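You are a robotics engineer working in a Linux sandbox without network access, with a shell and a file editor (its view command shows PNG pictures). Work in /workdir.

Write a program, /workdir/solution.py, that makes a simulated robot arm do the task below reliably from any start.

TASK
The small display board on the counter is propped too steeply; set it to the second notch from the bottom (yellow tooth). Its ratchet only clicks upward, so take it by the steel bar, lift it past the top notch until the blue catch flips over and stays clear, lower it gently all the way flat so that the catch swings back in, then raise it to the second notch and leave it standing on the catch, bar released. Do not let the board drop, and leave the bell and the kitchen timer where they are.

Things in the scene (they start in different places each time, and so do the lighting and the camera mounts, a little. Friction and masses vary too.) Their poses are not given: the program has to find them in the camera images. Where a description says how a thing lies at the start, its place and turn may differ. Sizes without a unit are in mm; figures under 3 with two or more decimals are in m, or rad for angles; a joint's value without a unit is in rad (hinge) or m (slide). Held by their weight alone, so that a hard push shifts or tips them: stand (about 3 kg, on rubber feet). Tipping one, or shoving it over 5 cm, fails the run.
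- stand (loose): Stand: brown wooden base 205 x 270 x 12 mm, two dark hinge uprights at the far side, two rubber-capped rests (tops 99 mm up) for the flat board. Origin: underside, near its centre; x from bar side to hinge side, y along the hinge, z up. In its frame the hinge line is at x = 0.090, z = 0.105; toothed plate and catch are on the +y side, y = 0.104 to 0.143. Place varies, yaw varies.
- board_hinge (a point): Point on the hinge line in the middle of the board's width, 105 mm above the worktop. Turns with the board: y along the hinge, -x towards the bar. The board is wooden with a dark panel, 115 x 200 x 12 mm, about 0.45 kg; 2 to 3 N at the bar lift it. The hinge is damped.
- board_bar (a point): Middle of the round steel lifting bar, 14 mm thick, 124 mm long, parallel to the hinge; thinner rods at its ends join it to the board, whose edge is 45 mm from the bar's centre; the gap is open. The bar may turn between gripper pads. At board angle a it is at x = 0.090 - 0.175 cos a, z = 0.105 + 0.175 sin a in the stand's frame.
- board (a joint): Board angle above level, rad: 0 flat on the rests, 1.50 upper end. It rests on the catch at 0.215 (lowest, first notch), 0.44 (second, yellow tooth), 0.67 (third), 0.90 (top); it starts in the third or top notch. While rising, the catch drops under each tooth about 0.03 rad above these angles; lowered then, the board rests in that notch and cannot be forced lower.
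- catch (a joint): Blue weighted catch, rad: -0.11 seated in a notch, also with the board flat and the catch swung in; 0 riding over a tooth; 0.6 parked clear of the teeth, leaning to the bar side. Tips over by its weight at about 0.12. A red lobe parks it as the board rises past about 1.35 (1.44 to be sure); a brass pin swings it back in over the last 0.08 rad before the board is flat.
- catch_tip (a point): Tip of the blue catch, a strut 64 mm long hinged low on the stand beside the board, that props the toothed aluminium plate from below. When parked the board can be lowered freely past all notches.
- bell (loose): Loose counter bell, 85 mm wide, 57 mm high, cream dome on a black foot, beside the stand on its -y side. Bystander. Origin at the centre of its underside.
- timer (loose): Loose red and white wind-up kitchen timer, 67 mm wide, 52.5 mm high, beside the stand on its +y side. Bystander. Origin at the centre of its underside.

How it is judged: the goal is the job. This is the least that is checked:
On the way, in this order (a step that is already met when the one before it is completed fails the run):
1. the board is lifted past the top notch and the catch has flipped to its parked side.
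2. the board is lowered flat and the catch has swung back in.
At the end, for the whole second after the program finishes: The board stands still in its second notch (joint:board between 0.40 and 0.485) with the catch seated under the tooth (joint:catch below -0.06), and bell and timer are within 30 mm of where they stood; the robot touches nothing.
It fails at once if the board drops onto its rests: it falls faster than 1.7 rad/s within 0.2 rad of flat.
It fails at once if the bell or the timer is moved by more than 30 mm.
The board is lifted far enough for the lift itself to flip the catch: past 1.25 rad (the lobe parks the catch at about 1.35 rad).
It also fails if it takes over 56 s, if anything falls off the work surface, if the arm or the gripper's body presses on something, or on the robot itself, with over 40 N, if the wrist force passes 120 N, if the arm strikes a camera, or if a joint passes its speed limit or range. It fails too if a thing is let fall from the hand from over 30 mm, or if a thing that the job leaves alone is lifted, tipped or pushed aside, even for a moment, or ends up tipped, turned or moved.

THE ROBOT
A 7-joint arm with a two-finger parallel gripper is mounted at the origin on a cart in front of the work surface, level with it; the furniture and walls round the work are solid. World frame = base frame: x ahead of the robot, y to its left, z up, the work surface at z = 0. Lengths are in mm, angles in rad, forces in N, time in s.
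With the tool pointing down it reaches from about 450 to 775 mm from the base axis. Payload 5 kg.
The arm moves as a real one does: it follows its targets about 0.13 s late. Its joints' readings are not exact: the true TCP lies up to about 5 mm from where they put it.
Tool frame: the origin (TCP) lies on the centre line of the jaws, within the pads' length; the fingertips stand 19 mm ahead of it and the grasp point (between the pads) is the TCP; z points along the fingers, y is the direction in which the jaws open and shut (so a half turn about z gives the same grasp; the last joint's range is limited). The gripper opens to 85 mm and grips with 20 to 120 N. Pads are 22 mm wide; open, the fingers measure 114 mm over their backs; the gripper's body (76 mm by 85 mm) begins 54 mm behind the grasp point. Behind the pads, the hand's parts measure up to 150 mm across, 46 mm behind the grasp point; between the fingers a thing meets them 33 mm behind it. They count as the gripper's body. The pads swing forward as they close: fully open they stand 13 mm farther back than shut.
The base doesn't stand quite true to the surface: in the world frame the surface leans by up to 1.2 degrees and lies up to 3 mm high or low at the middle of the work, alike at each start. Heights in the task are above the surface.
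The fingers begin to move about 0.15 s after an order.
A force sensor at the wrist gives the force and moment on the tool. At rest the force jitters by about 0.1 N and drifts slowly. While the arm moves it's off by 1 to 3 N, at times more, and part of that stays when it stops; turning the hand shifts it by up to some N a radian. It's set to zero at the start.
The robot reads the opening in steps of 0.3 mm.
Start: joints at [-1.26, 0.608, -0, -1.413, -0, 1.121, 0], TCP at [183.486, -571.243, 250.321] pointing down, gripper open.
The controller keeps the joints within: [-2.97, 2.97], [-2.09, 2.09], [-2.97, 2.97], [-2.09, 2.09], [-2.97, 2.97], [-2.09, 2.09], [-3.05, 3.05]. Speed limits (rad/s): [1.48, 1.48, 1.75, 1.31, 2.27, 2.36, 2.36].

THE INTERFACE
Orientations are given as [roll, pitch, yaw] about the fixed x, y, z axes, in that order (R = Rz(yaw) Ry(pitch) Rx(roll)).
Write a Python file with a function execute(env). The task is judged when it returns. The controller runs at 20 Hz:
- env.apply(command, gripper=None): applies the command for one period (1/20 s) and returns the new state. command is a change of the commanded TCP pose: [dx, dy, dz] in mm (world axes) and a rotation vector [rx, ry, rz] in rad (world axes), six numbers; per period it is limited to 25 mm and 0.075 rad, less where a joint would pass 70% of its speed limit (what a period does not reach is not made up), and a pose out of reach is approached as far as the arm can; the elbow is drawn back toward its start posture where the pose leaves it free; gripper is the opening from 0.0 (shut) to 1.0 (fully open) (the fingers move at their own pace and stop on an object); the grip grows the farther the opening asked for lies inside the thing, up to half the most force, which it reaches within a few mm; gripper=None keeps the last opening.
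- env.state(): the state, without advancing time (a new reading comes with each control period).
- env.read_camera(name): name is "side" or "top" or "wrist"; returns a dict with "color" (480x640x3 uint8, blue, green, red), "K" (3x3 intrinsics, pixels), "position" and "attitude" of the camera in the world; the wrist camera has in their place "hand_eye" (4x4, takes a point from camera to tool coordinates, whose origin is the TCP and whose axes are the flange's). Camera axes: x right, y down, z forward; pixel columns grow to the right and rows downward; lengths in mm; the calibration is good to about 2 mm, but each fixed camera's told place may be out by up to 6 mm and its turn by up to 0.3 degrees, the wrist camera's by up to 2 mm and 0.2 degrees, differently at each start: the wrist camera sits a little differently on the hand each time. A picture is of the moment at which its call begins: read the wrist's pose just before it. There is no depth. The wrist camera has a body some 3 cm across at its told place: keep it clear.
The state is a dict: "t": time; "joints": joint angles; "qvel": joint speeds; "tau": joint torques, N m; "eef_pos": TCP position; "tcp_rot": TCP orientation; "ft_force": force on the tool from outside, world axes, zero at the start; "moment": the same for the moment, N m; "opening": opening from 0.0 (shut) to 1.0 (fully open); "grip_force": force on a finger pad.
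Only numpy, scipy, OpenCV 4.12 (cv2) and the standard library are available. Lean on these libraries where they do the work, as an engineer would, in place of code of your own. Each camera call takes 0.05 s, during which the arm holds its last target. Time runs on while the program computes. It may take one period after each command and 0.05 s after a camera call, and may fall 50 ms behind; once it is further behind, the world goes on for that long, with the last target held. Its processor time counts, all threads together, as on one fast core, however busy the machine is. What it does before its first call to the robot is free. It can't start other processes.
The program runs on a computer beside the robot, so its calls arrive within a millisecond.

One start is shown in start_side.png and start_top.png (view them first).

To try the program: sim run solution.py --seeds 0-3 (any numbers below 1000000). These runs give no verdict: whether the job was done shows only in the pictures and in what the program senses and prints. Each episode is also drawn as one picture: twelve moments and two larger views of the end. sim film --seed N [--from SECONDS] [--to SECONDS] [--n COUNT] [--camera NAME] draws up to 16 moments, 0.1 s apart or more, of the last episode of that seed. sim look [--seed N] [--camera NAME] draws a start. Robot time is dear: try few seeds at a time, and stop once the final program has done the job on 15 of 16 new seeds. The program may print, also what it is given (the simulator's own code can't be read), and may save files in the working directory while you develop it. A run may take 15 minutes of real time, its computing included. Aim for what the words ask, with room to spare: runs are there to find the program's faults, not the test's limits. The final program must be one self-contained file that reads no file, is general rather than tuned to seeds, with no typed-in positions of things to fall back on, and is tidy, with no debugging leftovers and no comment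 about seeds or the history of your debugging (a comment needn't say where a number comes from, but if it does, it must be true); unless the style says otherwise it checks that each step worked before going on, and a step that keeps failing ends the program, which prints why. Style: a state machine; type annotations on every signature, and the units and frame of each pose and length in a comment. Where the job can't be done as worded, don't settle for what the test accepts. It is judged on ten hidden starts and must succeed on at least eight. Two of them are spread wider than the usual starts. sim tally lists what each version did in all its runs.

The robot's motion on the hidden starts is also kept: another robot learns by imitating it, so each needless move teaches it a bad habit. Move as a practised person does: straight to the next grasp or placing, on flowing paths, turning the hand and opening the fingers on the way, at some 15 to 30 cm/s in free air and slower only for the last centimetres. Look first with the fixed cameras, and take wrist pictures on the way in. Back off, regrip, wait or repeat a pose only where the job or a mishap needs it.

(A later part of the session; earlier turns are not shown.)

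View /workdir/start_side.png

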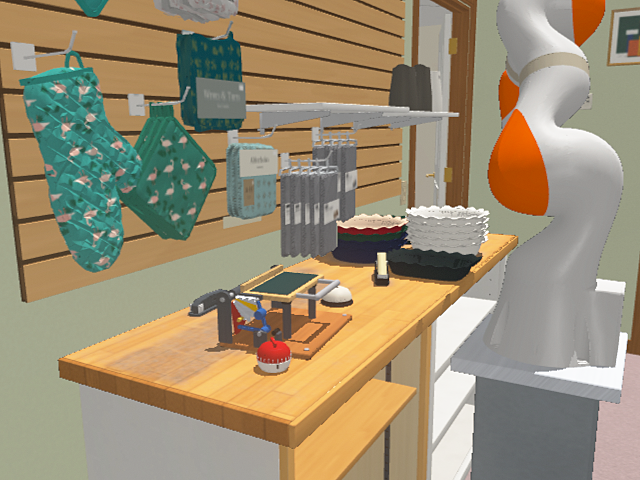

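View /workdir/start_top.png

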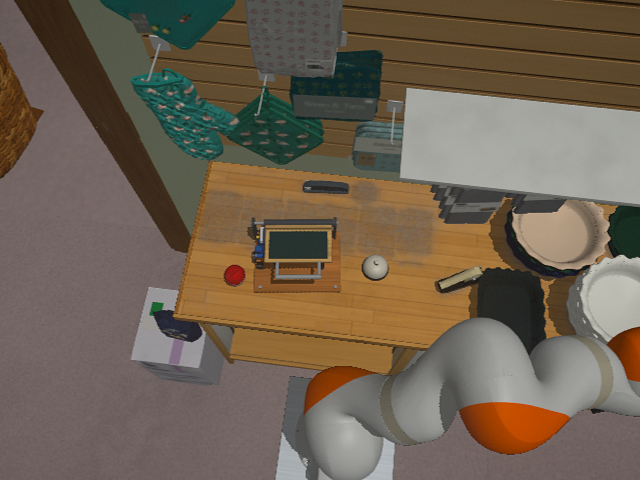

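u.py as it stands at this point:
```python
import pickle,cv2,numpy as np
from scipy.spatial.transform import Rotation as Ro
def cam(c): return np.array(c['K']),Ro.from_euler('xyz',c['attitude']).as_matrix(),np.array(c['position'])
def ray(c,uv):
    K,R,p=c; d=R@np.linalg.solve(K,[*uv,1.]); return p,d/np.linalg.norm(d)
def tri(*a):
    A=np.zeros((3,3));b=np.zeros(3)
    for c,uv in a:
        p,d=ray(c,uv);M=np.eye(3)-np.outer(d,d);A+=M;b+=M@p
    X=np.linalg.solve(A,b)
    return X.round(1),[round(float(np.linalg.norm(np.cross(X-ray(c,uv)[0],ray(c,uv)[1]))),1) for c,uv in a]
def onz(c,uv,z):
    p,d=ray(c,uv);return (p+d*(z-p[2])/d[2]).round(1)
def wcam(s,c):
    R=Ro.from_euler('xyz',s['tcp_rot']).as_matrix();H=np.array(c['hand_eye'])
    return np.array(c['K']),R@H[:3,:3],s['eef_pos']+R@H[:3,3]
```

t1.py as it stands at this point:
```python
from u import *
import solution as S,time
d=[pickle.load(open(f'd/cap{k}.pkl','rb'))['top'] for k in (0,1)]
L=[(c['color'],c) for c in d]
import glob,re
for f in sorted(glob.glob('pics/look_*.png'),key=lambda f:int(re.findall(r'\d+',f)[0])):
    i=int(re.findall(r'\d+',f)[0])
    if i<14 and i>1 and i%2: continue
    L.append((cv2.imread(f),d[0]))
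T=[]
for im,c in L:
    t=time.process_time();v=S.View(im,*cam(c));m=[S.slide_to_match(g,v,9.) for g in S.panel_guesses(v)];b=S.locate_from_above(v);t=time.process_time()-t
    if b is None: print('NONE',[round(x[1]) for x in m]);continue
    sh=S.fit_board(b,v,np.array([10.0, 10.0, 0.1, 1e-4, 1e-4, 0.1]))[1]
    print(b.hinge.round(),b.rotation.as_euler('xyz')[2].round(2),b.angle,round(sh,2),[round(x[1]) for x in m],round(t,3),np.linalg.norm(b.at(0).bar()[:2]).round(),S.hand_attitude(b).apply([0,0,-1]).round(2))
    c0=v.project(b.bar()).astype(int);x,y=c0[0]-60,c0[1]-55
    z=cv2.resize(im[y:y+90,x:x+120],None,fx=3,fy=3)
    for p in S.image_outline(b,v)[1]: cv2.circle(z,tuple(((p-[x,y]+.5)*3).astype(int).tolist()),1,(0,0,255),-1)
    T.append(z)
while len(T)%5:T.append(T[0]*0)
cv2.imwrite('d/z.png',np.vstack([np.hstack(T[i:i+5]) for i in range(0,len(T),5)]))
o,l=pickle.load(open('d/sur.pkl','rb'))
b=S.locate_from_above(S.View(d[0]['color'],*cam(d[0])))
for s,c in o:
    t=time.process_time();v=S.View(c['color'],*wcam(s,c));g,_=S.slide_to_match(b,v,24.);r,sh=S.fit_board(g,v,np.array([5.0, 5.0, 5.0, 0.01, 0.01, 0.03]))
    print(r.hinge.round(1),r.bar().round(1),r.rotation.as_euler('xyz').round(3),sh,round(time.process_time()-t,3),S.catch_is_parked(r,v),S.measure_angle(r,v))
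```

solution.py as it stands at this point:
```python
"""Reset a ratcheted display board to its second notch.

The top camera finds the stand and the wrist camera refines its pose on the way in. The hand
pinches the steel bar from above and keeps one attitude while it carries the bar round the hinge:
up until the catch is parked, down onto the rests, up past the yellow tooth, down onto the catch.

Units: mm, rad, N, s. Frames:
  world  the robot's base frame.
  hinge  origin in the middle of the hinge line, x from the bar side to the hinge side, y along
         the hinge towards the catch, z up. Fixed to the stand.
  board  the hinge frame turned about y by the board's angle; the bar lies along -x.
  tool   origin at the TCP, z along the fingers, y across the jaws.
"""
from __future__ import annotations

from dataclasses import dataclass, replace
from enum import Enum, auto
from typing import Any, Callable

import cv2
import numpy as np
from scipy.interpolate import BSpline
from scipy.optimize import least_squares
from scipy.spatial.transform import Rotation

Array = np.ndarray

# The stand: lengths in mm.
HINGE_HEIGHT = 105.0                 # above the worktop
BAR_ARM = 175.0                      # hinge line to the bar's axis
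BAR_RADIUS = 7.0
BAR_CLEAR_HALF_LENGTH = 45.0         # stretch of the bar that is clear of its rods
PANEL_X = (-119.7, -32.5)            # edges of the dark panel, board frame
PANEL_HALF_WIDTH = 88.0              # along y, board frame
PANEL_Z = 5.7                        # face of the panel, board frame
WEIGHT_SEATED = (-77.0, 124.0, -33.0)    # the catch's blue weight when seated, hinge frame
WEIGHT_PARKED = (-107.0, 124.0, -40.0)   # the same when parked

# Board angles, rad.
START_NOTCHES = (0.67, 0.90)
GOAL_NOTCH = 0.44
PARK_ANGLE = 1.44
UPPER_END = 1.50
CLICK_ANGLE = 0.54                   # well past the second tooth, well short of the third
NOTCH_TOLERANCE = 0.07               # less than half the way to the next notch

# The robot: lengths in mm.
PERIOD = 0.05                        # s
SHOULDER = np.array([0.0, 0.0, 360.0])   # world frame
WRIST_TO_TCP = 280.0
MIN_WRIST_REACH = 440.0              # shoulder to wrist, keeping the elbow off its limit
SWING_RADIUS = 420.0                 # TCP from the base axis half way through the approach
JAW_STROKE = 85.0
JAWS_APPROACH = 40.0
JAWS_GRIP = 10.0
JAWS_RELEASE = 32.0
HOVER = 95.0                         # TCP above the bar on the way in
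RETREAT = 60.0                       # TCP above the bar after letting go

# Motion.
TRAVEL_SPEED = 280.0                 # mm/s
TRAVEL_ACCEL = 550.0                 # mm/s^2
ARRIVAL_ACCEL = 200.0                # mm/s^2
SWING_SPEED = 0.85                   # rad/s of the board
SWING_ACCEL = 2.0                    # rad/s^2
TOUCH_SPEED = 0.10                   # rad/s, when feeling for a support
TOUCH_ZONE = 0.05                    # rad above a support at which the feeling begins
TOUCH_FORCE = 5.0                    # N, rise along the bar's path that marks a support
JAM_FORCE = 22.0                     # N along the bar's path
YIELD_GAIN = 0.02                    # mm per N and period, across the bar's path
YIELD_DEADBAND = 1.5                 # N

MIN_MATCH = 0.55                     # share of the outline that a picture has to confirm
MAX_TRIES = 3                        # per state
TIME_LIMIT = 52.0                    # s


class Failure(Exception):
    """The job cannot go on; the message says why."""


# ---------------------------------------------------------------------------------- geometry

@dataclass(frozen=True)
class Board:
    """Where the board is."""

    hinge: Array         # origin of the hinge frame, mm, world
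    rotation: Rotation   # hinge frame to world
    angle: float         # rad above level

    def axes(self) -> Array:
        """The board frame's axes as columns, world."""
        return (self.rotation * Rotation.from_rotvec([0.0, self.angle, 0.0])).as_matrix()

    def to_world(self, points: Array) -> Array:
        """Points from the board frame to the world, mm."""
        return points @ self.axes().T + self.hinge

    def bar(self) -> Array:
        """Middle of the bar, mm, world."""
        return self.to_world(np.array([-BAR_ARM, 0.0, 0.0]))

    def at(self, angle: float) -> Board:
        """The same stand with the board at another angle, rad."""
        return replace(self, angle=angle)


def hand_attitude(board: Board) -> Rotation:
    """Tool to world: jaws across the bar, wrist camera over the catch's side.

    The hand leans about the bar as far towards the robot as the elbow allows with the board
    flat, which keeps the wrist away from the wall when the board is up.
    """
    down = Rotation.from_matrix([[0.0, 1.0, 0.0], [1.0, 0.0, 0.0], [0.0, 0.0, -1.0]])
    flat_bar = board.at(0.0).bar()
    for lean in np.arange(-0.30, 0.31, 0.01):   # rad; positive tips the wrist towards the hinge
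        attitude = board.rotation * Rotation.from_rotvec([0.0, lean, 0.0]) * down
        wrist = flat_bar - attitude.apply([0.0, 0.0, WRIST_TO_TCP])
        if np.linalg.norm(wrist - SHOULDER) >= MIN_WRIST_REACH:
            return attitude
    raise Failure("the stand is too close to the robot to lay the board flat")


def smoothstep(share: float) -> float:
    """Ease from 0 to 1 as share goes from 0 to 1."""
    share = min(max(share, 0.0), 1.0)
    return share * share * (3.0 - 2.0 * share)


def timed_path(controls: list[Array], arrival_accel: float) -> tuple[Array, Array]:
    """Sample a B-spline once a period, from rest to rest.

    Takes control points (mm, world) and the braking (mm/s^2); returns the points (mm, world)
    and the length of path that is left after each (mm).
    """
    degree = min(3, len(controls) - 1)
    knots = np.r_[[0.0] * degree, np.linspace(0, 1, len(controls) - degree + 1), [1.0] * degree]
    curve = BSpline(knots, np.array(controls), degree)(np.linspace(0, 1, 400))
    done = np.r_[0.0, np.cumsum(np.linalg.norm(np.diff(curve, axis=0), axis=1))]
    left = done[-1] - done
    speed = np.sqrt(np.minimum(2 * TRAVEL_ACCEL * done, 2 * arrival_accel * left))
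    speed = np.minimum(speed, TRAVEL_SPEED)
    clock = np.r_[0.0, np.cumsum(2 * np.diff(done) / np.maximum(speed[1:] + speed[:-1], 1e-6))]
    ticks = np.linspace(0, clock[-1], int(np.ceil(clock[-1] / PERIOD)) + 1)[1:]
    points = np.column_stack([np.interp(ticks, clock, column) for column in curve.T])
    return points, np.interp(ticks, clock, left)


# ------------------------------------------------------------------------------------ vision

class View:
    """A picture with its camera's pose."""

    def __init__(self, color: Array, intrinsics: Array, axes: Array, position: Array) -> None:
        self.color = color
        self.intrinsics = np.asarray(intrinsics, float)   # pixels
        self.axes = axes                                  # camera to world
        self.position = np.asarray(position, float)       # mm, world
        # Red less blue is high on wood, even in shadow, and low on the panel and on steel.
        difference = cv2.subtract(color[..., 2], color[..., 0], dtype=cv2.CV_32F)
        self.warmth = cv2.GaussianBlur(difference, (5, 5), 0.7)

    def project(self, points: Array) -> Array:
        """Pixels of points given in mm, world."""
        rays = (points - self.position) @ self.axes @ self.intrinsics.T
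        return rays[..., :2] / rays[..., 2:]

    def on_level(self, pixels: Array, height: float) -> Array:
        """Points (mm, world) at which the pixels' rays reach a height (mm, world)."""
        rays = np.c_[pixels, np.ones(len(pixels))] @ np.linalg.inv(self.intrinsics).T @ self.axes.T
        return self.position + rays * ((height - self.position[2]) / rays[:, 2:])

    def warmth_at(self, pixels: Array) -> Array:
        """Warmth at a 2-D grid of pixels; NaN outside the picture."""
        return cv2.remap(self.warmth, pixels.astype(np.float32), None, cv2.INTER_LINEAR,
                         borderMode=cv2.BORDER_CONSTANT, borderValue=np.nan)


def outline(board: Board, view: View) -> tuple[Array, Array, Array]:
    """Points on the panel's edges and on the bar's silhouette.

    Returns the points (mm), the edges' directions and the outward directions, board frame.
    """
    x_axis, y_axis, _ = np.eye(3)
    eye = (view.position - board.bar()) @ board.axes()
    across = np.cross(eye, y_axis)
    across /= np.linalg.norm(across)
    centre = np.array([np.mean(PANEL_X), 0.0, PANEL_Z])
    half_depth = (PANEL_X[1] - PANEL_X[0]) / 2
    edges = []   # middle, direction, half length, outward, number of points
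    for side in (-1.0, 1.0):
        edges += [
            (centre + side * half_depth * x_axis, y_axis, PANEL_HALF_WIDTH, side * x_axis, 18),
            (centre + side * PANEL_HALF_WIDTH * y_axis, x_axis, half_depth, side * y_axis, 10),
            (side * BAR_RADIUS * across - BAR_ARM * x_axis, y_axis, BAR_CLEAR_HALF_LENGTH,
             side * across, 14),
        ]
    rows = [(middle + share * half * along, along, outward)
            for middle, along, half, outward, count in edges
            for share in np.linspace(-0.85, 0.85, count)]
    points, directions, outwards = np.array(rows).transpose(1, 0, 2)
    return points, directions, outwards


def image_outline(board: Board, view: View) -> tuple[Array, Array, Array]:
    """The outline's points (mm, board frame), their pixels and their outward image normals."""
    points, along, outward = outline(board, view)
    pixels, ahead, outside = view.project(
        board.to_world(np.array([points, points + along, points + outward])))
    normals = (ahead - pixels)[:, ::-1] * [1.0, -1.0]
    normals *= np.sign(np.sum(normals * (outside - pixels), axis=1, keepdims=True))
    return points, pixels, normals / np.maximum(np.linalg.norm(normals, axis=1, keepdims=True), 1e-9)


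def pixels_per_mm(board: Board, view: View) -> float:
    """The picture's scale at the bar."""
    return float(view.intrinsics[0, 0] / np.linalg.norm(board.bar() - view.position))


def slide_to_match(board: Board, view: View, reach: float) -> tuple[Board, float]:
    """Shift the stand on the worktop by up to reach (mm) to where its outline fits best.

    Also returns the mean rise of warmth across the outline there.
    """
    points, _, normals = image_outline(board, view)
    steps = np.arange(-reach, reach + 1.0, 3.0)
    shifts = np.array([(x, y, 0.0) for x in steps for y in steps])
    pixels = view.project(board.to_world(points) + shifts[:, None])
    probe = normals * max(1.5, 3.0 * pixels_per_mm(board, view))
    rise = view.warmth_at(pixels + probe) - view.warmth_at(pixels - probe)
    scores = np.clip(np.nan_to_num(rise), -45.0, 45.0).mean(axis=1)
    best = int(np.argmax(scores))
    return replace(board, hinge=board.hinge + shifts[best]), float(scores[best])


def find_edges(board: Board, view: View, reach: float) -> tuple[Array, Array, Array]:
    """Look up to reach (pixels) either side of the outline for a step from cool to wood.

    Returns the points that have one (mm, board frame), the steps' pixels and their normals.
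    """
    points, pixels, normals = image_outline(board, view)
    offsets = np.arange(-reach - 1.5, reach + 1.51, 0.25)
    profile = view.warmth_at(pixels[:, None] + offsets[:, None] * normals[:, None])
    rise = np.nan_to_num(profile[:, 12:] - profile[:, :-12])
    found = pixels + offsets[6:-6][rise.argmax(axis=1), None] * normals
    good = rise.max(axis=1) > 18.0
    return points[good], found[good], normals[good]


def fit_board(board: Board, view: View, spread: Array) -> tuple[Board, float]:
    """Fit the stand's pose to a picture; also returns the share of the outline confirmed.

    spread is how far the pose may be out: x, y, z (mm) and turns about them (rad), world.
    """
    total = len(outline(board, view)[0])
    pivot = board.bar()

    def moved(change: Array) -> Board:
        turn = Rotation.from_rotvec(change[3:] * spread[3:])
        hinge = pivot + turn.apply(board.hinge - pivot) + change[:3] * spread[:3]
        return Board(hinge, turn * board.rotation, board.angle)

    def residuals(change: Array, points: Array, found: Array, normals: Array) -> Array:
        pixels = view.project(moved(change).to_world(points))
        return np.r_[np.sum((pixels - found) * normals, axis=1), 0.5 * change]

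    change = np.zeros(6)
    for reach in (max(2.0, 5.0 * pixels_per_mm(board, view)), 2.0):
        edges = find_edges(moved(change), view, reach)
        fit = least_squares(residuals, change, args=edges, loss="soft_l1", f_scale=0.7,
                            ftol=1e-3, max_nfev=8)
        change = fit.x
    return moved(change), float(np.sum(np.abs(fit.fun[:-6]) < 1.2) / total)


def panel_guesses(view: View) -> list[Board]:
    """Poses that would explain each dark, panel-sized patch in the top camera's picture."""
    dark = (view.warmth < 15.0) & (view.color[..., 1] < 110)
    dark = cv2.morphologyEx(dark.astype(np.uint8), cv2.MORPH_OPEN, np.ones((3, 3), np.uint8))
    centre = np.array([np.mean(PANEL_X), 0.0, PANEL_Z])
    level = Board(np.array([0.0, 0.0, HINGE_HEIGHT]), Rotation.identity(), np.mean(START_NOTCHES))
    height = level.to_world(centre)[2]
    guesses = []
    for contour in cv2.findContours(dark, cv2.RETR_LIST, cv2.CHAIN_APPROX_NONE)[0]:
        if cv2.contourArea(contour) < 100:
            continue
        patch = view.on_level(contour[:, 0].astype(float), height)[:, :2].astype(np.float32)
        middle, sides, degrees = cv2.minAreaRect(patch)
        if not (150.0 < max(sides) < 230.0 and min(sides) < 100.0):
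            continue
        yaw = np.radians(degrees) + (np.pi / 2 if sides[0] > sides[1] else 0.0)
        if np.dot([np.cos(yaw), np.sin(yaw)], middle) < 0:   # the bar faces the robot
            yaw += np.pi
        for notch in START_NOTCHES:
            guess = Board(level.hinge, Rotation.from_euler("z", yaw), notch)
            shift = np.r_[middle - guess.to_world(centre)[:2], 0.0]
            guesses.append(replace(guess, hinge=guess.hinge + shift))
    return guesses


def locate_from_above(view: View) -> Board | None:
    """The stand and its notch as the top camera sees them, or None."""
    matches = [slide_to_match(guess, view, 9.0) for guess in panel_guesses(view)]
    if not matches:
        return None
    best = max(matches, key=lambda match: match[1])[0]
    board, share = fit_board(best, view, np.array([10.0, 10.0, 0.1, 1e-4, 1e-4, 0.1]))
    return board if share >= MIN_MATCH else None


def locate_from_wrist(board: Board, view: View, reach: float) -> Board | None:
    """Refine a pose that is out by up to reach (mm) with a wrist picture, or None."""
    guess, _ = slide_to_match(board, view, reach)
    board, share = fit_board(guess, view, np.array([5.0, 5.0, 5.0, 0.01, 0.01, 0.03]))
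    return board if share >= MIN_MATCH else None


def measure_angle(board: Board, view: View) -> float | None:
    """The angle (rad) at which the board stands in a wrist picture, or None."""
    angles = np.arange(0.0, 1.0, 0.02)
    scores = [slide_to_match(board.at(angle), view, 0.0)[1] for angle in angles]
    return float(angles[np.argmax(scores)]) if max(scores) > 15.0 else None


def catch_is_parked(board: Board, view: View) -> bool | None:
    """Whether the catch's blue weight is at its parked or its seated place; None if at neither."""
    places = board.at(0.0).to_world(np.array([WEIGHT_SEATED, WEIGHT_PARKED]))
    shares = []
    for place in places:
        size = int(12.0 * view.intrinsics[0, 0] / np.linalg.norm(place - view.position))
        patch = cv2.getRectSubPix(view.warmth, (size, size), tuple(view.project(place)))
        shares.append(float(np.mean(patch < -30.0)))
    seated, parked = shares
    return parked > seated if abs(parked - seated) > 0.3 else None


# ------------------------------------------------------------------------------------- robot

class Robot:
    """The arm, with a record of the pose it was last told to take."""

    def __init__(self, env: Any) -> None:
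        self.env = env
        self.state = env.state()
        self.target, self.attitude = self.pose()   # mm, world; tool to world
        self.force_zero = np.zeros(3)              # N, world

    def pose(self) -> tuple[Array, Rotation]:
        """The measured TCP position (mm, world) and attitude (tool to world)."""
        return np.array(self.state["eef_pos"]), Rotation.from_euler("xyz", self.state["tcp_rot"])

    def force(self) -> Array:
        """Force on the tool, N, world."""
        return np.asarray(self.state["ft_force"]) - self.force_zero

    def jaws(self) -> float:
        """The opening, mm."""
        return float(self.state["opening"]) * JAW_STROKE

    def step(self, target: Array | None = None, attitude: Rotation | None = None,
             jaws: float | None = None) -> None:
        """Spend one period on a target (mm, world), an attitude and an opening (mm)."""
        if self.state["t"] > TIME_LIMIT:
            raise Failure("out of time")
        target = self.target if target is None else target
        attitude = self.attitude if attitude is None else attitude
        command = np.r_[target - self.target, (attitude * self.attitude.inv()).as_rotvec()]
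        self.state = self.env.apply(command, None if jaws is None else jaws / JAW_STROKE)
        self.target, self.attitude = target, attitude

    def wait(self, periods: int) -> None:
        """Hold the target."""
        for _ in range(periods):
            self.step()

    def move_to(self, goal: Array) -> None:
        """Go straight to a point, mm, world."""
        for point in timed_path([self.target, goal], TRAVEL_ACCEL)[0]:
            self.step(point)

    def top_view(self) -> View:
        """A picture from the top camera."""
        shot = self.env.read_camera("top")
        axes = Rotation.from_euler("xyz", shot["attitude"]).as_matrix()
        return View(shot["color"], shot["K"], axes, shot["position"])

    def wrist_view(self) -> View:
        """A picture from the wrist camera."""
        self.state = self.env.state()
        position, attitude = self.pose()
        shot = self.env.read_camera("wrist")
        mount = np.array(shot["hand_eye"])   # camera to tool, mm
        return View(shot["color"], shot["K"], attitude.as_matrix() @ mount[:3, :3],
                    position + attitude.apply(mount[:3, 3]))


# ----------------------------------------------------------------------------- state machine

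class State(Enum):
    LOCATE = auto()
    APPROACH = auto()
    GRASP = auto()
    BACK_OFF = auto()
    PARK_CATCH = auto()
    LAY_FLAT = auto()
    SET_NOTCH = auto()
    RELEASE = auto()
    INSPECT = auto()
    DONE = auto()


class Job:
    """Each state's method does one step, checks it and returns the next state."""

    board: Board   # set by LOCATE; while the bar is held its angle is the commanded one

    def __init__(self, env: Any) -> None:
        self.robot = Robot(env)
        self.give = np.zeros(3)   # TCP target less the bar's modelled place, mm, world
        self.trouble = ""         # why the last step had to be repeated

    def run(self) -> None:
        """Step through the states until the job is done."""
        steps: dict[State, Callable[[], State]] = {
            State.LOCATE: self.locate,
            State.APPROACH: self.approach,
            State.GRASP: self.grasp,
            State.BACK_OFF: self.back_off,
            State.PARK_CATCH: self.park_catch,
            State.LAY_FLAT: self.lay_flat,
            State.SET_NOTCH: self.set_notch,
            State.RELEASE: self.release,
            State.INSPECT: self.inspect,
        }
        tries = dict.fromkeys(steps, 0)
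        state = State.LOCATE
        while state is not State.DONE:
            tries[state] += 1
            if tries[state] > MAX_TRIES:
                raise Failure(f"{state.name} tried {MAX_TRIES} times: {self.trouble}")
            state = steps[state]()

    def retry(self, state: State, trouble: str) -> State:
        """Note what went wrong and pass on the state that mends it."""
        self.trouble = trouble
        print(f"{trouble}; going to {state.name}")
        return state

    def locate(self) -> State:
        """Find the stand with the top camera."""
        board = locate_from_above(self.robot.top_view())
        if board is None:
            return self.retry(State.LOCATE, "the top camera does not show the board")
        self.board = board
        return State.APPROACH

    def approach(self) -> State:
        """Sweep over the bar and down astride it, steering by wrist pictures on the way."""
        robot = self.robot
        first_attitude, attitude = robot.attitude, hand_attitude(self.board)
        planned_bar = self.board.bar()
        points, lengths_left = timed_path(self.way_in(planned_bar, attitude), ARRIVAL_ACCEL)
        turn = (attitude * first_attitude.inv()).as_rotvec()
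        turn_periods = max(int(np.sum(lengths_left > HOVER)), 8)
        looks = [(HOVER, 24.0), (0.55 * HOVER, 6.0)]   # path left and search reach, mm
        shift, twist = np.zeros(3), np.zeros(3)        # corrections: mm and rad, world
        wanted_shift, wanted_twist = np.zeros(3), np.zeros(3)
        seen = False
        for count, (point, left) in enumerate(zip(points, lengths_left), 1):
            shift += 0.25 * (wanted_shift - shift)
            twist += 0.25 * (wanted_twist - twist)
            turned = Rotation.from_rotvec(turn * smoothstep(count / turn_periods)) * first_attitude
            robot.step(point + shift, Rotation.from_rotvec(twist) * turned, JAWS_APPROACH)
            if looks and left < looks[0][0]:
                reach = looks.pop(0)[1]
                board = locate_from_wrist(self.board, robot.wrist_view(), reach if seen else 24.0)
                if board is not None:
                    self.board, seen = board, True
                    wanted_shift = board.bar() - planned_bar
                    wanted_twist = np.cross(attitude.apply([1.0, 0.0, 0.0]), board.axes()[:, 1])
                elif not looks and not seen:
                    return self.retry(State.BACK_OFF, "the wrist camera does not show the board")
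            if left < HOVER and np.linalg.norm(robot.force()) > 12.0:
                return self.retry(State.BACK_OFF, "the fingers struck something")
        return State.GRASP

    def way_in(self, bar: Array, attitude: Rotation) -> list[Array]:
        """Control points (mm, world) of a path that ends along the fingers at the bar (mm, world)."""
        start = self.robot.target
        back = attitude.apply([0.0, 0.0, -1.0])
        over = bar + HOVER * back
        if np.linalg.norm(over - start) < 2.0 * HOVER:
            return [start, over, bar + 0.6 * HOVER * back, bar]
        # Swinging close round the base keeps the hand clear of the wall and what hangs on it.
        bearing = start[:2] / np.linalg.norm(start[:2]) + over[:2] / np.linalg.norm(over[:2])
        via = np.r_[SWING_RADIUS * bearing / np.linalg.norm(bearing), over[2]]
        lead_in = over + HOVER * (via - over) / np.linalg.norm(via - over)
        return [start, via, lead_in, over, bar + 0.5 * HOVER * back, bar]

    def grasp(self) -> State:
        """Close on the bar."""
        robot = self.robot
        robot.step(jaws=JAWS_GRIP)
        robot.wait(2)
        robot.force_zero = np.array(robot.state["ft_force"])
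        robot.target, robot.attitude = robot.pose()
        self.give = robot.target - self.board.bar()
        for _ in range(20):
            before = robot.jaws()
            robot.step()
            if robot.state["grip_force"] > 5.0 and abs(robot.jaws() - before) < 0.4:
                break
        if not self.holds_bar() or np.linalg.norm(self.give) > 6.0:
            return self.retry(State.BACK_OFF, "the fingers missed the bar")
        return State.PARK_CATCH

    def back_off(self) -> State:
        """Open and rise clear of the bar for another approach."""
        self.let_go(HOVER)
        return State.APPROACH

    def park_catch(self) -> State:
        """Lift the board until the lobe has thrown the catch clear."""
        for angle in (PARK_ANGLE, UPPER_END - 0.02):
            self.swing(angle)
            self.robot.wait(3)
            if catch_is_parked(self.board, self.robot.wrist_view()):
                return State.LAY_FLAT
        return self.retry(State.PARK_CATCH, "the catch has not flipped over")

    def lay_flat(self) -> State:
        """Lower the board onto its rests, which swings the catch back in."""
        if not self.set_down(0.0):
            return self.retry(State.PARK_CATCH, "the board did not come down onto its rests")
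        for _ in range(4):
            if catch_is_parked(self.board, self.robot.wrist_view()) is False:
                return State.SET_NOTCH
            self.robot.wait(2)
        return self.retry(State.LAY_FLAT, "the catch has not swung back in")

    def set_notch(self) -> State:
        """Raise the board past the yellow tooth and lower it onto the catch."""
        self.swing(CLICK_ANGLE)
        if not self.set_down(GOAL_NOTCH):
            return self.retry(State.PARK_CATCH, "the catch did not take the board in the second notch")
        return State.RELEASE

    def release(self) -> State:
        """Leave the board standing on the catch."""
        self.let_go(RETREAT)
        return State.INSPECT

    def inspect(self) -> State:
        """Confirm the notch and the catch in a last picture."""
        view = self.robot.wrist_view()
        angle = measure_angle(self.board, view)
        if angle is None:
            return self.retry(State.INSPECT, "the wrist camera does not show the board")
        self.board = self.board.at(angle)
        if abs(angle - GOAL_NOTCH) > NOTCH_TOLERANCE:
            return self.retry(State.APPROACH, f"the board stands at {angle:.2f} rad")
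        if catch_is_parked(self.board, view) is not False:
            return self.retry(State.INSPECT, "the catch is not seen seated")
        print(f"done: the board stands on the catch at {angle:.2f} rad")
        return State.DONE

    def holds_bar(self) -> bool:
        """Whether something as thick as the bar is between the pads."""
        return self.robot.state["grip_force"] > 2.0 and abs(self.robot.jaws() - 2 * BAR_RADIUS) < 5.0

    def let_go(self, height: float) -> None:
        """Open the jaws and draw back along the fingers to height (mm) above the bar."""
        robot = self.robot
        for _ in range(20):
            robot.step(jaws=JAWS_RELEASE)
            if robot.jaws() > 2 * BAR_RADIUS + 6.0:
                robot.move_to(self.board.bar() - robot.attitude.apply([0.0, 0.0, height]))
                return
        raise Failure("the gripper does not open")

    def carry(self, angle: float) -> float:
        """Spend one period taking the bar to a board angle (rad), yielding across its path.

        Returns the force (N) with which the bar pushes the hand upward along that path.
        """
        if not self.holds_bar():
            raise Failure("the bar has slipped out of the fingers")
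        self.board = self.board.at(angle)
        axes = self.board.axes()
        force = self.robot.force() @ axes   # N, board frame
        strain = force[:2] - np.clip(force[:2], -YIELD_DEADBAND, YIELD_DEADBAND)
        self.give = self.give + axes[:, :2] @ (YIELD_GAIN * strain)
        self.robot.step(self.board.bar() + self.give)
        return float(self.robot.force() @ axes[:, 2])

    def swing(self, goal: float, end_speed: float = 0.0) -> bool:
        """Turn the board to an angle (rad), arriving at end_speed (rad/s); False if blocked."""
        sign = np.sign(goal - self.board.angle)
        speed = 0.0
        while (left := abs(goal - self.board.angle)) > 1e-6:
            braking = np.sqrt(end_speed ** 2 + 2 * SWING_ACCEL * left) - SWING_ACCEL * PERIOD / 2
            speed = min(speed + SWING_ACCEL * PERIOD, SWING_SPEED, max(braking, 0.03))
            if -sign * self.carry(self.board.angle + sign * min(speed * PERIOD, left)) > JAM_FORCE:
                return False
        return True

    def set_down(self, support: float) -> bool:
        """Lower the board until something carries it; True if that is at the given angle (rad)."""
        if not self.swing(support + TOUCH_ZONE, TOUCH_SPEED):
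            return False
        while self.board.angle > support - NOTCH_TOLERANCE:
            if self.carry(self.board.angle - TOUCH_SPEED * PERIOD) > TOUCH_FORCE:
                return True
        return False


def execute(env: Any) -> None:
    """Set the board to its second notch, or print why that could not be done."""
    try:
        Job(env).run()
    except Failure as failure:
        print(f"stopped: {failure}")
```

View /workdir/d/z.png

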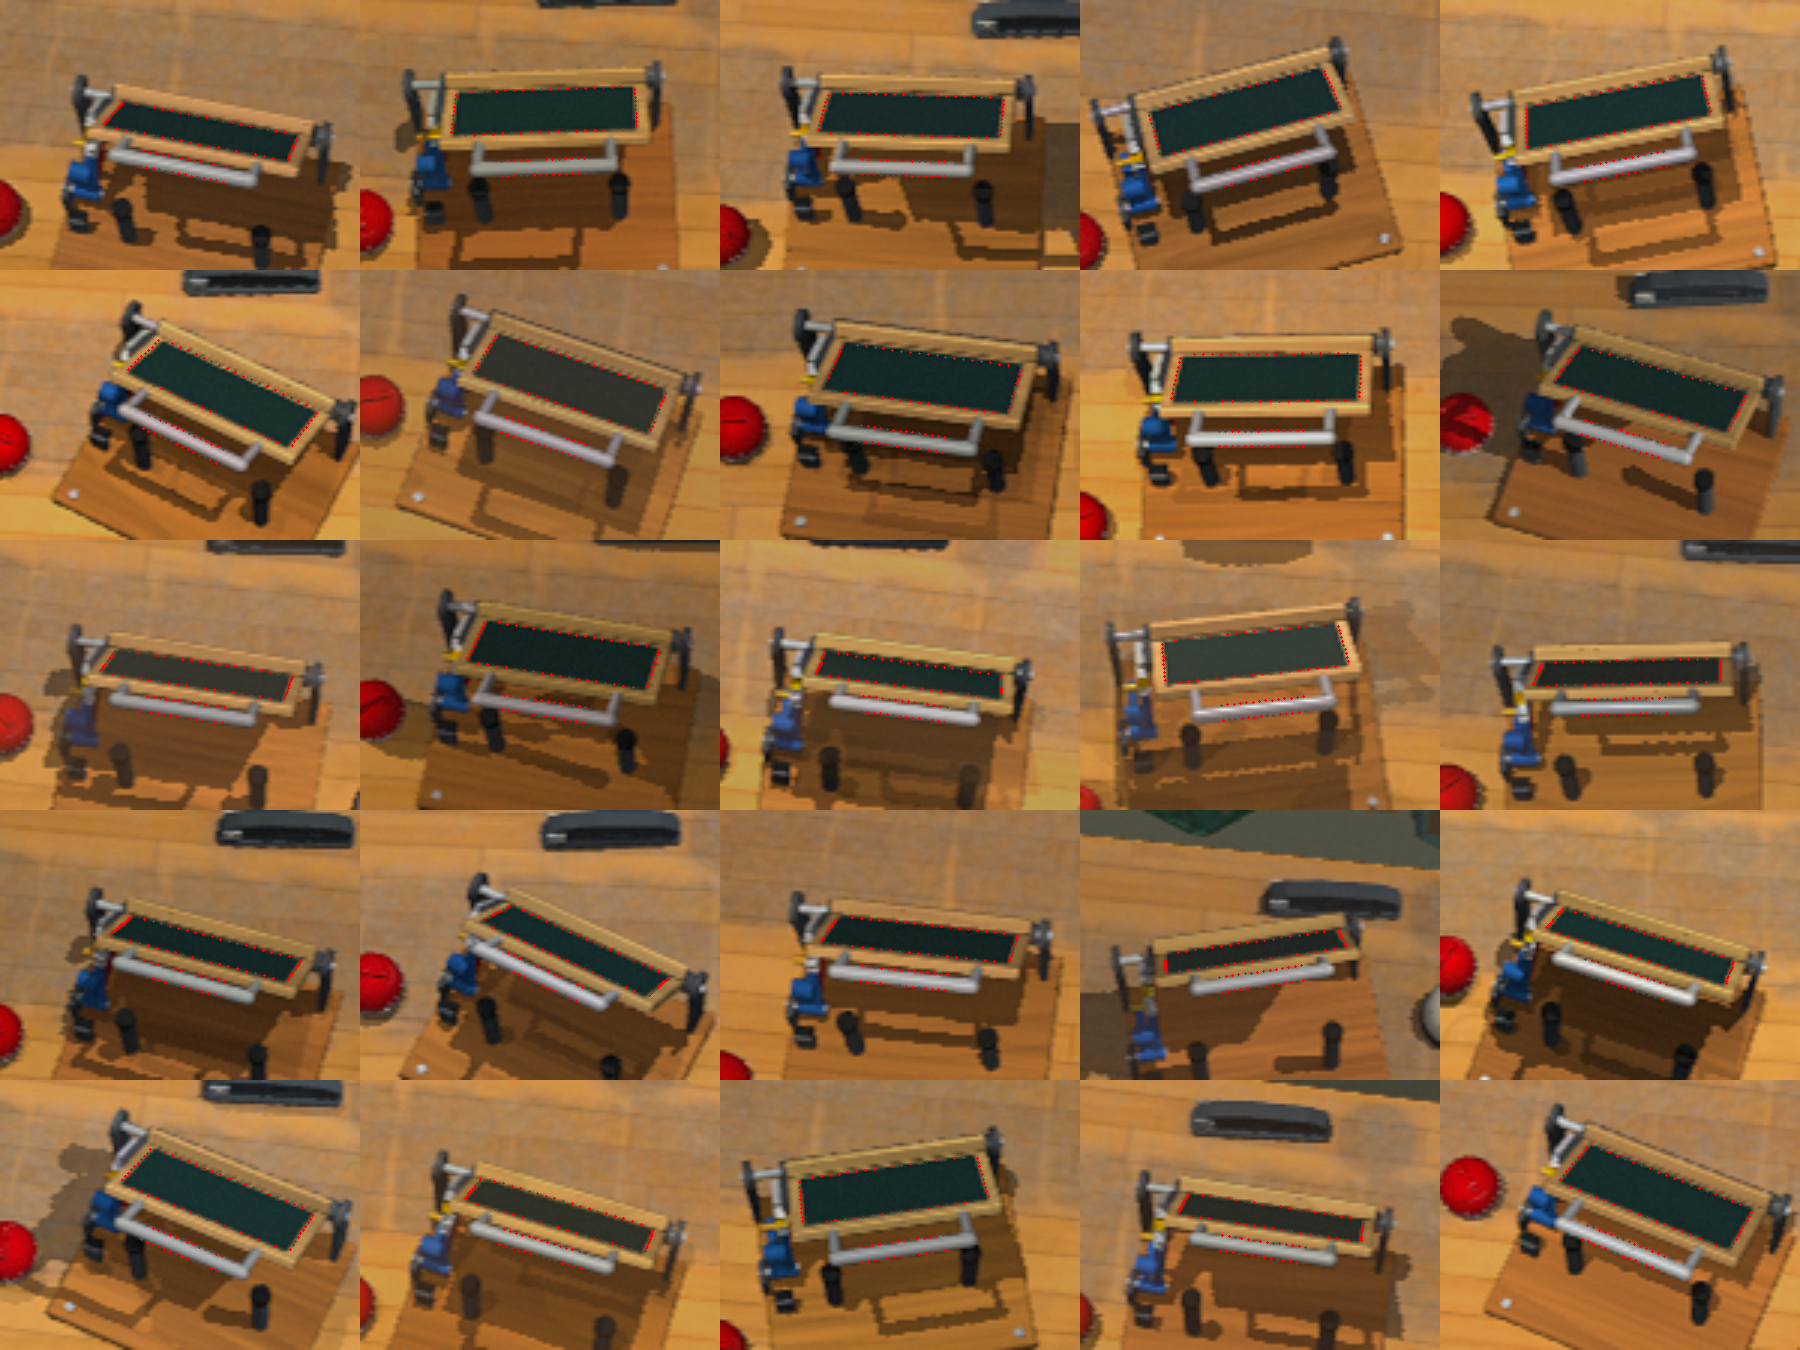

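```bash
cd /workdir; python3 -c "
import cv2,numpy as np
R=[]
for i in (16,26,28,29):
  im=cv2.imread(f'pics/look_{i}.png')[170:330,190:430].astype(int)
  w=np.clip((im[...,2]-im[...,0])*1.5+40,0,255);
  R.append(np.vstack([im,np.dstack([w]*3)]).astype(np.uint8))
cv2.imwrite('d/z.png',cv2.resize(np.hstack(R),None,fx=2,fy=2))"
```

View /workdir/d/z.png

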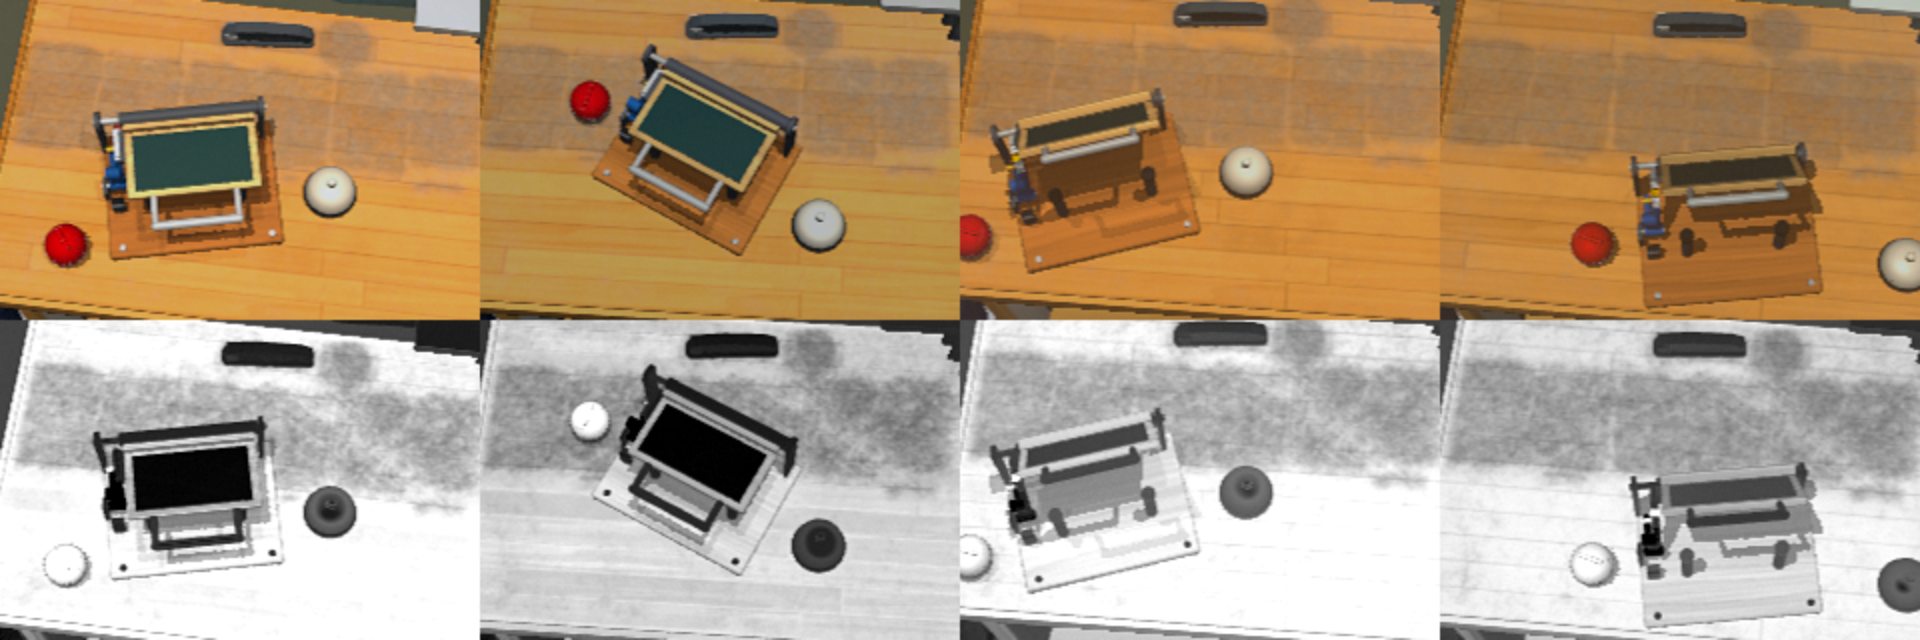

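```bash
cd /workdir; sim look --seed 22 --camera side; sim look --seed 32 --camera side; python3 -c "
import cv2,numpy as np
R=[cv2.imread(f)[240:400,160:380] for f in ('pics/look_34.png','pics/look_35.png','start_side.png')]
cv2.imwrite('d/z.png',cv2.resize(np.hstack(R),None,fx=3,fy=3,interpolation=cv2.INTER_CUBIC))"
cat > t2.py <<'E'
from u import *
import solution as S
c=pickle.load(open('d/cap0.pkl','rb'))['top']
for f,g in (('pics/look_16.png',(282,249)),('pics/look_26.png',(300,238)),('start_top.png',(299,244))):
    v=S.View(cv2.imread(f),*cam(c));out=[]
    for a in np.arange(0,.5,.036):
        best=0
        for yaw in np.arange(-.5,.5,.04):
            b=S.Board(np.array([0,0,105.]),Ro.from_euler('z',yaw),a);m=b.to_world(np.array([-76,0,5.7]))
            b=S.replace(b,hinge=b.hinge+onz(cam(c),g,m[2])-m)
            best=max(best,S.slide_to_match(b,v,15.)[1])
        out.append((round(float(a),2),round(best)))
    print(out)
E
python3 t2.py
```

View /workdir/d/z.png

```text
picture: /workdir/pics/look_34.png
picture: /workdir/pics/look_35.png
[(0.0, 45), (0.04, 45), (0.07, 45), (0.11, 45), (0.14, 45), (0.18, 45), (0.22, 42), (0.25, 38), (0.29, 35), (0.32, 35), (0.36, 35), (0.4, 35), (0.43, 31), (0.47, 32)]
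[(0.0, 45), (0.04, 45), (0.07, 45), (0.11, 45), (0.14, 45), (0.18, 45), (0.22, 42), (0.25, 36), (0.29, 35), (0.32, 35), (0.36, 34), (0.4, 33), (0.43, 31), (0.47, 31)]
[(0.0, 45), (0.04, 45), (0.07, 45), (0.11, 45), (0.14, 45), (0.18, 44), (0.22, 42), (0.25, 36), (0.29, 35), (0.32, 35), (0.36, 35), (0.4, 34), (0.43, 33), (0.47, 30)]
```

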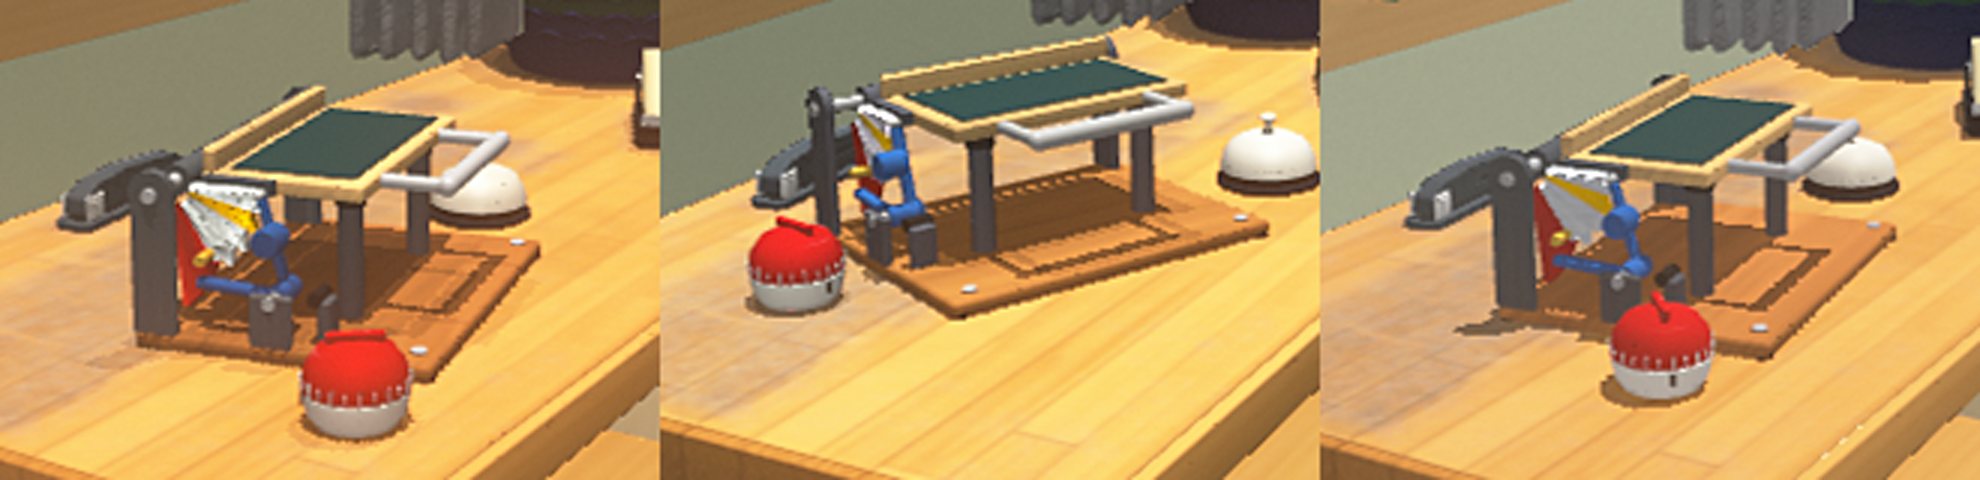

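```bash
cd /workdir; python3 - <<'E'
s=open('solution.py').read()
s=s.replace("START_NOTCHES = (0.67, 0.90)\n","REST_ANGLES = (0.0, 0.215, 0.44, 0.67, 0.90)   # flat, and the four notches\n")
a=s.index("def panel_guesses");b=s.index("def measure_angle")
s=s[:a]+'''def panel_guesses(view: View, max_warmth: float) -> list[Board]:
    """Poses that would explain each dark, cool, panel-sized patch in the top camera's picture."""
    dark = (view.warmth < max_warmth) & (view.color[..., 1] < 120)
    dark = cv2.morphologyEx(dark.astype(np.uint8), cv2.MORPH_OPEN, np.ones((3, 3), np.uint8))
    guesses = []
    for contour in cv2.findContours(dark, cv2.RETR_LIST, cv2.CHAIN_APPROX_NONE)[0]:
        if cv2.contourArea(contour) < 100:
            continue
        patch = view.on_level(contour[:, 0].astype(float), HINGE_HEIGHT)[:, :2]
        middle, sides, degrees = cv2.minAreaRect(patch.astype(np.float32))
        if not (150.0 < max(sides) < 220.0 and min(sides) < 110.0):
            continue
        yaw = np.radians(degrees) + (np.pi / 2 if sides[0] > sides[1] else 0.0)
        if np.dot([np.cos(yaw), np.sin(yaw)], middle) < 0:   # the bar faces the robot
            yaw += np.pi
        pixel = view.project(np.array([[*middle, HINGE_HEIGHT]]))
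        for angle in REST_ANGLES:
            guess = Board(np.array([0.0, 0.0, HINGE_HEIGHT]), Rotation.from_euler("z", yaw), angle)
            centre = guess.to_world(PANEL_CENTRE)
            shift = view.on_level(pixel, centre[2])[0] - centre
            guesses.append(replace(guess, hinge=guess.hinge + shift))
    return guesses


def best_fit(guesses: list[Board], view: View, reach: float, spread: Array) -> Board | None:
    """Fit the guess that matches best within reach (mm); None if the picture does not bear it out."""
    if not guesses:
        return None
    matches = [slide_to_match(guess, view, reach) for guess in guesses]
    board, share = fit_board(max(matches, key=lambda match: match[1])[0], view, spread)
    return board if share >= MIN_MATCH else None


def locate_from_above(view: View) -> Board | None:
    """The stand and the board's angle as the top camera sees them, or None."""
    # Glare from the lamps warms the panel by an amount that is not known beforehand.
    guesses = [guess for limit in (10.0, 30.0, 50.0) for guess in panel_guesses(view, limit)]
    return best_fit(guesses, view, 6.0, np.array([10.0, 10.0, 0.1, 1e-4, 1e-4, 0.1]))


def locate_from_wrist(board: Board, view: View, reach: float) -> Board | None:
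    """Refine a pose that is out by up to reach (mm), or by a notch, from a wrist picture."""
    guesses = [board.at(angle) for angle in REST_ANGLES if abs(angle - board.angle) < 0.3]
    return best_fit(guesses, view, reach, np.array([5.0, 5.0, 5.0, 0.01, 0.01, 0.03]))


'''+s[b:]
s=s.replace('''PANEL_X = (-119.7, -32.5)            # edges of the dark panel, board frame
PANEL_HALF_WIDTH = 88.0              # along y, board frame
PANEL_Z = 5.7                        # face of the panel, board frame
''','''PANEL_CENTRE = np.array([-76.1, 0.0, 5.7])   # middle of the dark panel's face, board frame
PANEL_HALF_DEPTH = 43.6              # along x, board frame
PANEL_HALF_WIDTH = 88.0              # along y, board frame
''')
s=s.replace('''    centre = np.array([np.mean(PANEL_X), 0.0, PANEL_Z])
    half_depth = (PANEL_X[1] - PANEL_X[0]) / 2
''','''    depth, width = PANEL_HALF_DEPTH, PANEL_HALF_WIDTH
''').replace("(centre + side * half_depth * x_axis, y_axis, PANEL_HALF_WIDTH,","(PANEL_CENTRE + side * depth * x_axis, y_axis, width,").replace("(centre + side * PANEL_HALF_WIDTH * y_axis, x_axis, half_depth,","(PANEL_CENTRE + side * width * y_axis, x_axis, depth,")
s=s.replace("np.clip(np.nan_to_num(rise), -45.0, 45.0)","np.clip(np.nan_to_num(rise), -80.0, 80.0)")
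open('solution.py','w').write(s)
t=open('t1.py').read()
t=t.replace("m=[S.slide_to_match(g,v,9.) for g in S.panel_guesses(v)];","").replace("    if b is None","    m=sorted({g.angle:max(S.slide_to_match(h,v,6.)[1] for h in G if h.angle==g.angle) for G in [[g for l in (10,30,50) for g in S.panel_guesses(v,l)]] for g in G[:5]}.items())\n    if b is None").replace("if i<14 and","if i in (34,35):continue\n    if i<14 and")
open('t1.py','w').write(t)
E
OMP_NUM_THREADS=1 python3 t1.py
cat > wrap.txt <<'E'

_exec=execute
def execute(env):
    import pickle,glob,time
    log=[];pics=[];ev=[]
    class W:
        def state(s): return env.state()
        def apply(s,c,g=None):
            st=env.apply(c,g);j=J[0]
            log.append((st,np.array(c),getattr(j,'board',None) and j.board.angle,j.give.copy(),j.robot.force_zero,getattr(j,'board',None) and j.board.axes()));return st
        def read_camera(s,n):
            st=env.state();c=env.read_camera(n);b=getattr(J[0],'board',None)
            pics.append((n,st,c,b and (b.hinge,b.rotation.as_rotvec(),b.angle)));return c
    J=[Job(W())]
    for n in 'locate approach grasp back_off park_catch lay_flat set_notch release inspect'.split():
        def mk(f,n):
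            def g():
                r=f();b=getattr(J[0],'board',None);ev.append((n,env.state()['t']))
                if b: ev[-1]+=(f"{n} t={env.state()['t']:.2f} h={b.hinge.round(1)} e={b.rotation.as_euler('xyz').round(3)} a={b.angle:.3f} give={J[0].give.round(1)} jaws={J[0].robot.jaws():.1f} gf={J[0].robot.state['grip_force']:.0f}",)
                return r
            return g
        setattr(J[0],n,mk(getattr(J[0],n),n))
    try: J[0].run()
    except Failure as f: print('stopped',f)
    for e in ev: print(e[-1])
    k=len(glob.glob('d/run*.pkl'));pickle.dump((log,pics,ev),open(f'd/run{k}.pkl','wb'));print('log',k)
E
cat solution.py wrap.txt > dev.py; sim run dev.py --seeds 0
```

```text
[559. 199. 105.] -0.11 0.9 0.98 [13, 13, 12, 17, 73] 0.053 442.0 [-0.01  0.    1.  ]
[615. 188. 105.] 0.1 0.67 1.0 [16, 14, 28, 69, 36] 0.055 473.0 [-0.12 -0.01  0.99]
[659. 258. 105.] 0.06 0.67 0.95 [13, 9, 28, 70, 30] 0.051 543.0 [-0.29 -0.02  0.96]
[557. 211. 105.] 0.36 0.67 1.0 [31, 26, 32, 65, 40] 0.06 421.0 [0.07 0.02 1.  ]
[588. 327. 105.] 0.3 0.67 1.0 [10, 17, 24, 76, 32] 0.037 503.0 [-0.23 -0.07  0.97]
[625. 135. 105.] -0.37 0.67 0.95 [10, 12, 27, 67, 35] 0.049 502.0 [-0.28  0.11  0.96]
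[562.  63. 105.] -0.25 0.67 1.0 [7, 13, 24, 67, 24] 0.039 407.0 [ 0.14 -0.03  0.99]
[527. 279. 105.] -0.05 0.67 0.81 [9, 8, 39, 62, 34] 0.034 455.0 [-0.07  0.    1.  ]
[534. 257. 105.] 0.1 0.67 1.0 [11, 10, 28, 71, 36] 0.049 432.0 [0.03 0.   1.  ]
[656. 185. 105.] -0.21 0.67 0.96 [13, 22, 28, 73, 20] 0.037 533.0 [-0.29  0.06  0.96]
[580. 202. 105.] -0.06 0.9 1.0 [23, 12, 7, 11, 69] 0.044 458.0 [-0.07  0.    1.  ]
[582. 237. 105.] 0.2 0.0 1.0 [80, 67, 39, 23, 41] 0.067 458.0 [-0.06 -0.01  1.  ]
[625. 231. 105.] -0.08 0.67 0.99 [11, 9, 31, 71, 23] 0.043 513.0 [-0.29  0.02  0.96]
[608.  70. 105.] -0.05 0.9 0.92 [20, 16, 9, 18, 73] 0.038 440.0 [-0.  0.  1.]
[626. 142. 105.] 0.21 0.67 1.0 [19, 31, 32, 78, 20] 0.039 467.0 [-0.1  -0.02  1.  ]
[598. 244. 105.] 0.12 0.9 1.0 [17, 7, 17, 12, 70] 0.056 479.0 [-0.15 -0.02  0.99]
[622. 205. 105.] -0.18 0.9 0.99 [17, 11, 8, 16, 71] 0.043 508.0 [-0.29  0.05  0.96]
[605. 166. 105.] -0.36 0.9 1.0 [14, 11, 9, 16, 75] 0.041 497.0 [-0.28  0.1   0.96]
[515. 262. 105.] -0.02 0.9 1.0 [23, 24, 12, 21, 72] 0.069 431.0 [ 0.04 -0.    1.  ]
[688. 207. 105.] 0.25 0.9 0.99 [17, 16, 12, 17, 69] 0.045 544.0 [-0.29 -0.07  0.96]
[577.  33. 105.] -0.23 0.9 1.0 [12, 12, 9, 22, 70] 0.05 413.0 [ 0.11 -0.02  0.99]
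[622. 151. 105.] -0.41 0.0 1.0 [80, 66, 34, 18, 20] 0.034 512.0 [-0.27  0.12  0.96]
[611. 138. 105.] -0.32 0.67 0.99 [12, 17, 26, 72, 32] 0.061 484.0 [-0.21  0.07  0.98]
[567. 330. 105.] 0.34 0.9 0.86 [13, 12, 10, 17, 68] 0.046 485.0 [-0.16 -0.06  0.99]
seed 0: ran (12.8 s)
  peaks (forces smoothed over 0.04 s; joint_speed as a share of its limit): {'wrist_N': 48.68, 'joint_speed': 0.41}
  printed:
    done: the board stands on the catch at 0.42 rad
    locate t=0.05 h=[558.6 198.8 105. ] e=[-0.    -0.    -0.109] a=0.900 give=[0. 0. 0.] jaws=85.1 gf=0
    approach t=4.40 h=[553.4 201.5 110.9] e=[-0.001 -0.005 -0.103] a=0.900 give=[0. 0. 0.] jaws=39.9 gf=0
    grasp t=4.80 h=[553.4 201.5 110.9] e=[-0.001 -0.005 -0.103] a=0.900 give=[-0.  -0.   0.2] jaws=11.8 gf=58
    park_catch t=6.05 h=[553.4 201.5 110.9] e=[-0.001 -0.005 -0.103] a=1.440 give=[-0.8  0.   3.2] jaws=11.8 gf=58
    lay_flat t=8.65 h=[553.4 201.5 110.9] e=[-0.001 -0.005 -0.103] a=-0.005 give=[-1.   0.3  3.6] jaws=11.8 gf=61
    set_notch t=10.55 h=[553.4 201.5 110.9] e=[-0.001 -0.005 -0.103] a=0.435 give=[-1.8  0.5  3.9] jaws=11.5 gf=59
    release t=11.45 h=[553.4 201.5 110.9] e=[-0.001 -0.005 -0.103] a=0.435 give=[-1.8  0.5  3.9] jaws=31.9 gf=0
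    inspect t=11.50 h=[553.4 201.5 110.9] e=[-0.001 -0.005 -0.103] a=0.420 give=[-1.8  0.5  3.9] jaws=31.9 gf=0
    log 0
seed 0 drawn, picture: /workdir/pics/film_4_0.png
1 run
Traceback (most recent call last):
  File "/workdir/t1.py", line 17, in <module>
    print(b.hinge.round(),b.rotation.as_euler('xyz')[2].round(2),b.angle,round(sh,2),[round(x[1]) for x in m],round(t,3),np.linalg.norm(b.at(0).bar()[:2]).round(),S.hand_attitude(b).apply([0,0,-1]).round(2))
                                                                                                                                                                   ~~~~~~~~~~~~~~~^^^
  File "/workdir/solution.py", line 122, in hand_attitude
    raise Failure("the stand is too close to the robot to lay the board flat")
solution.Failure: the stand is too close to the robot to lay the board flat
```

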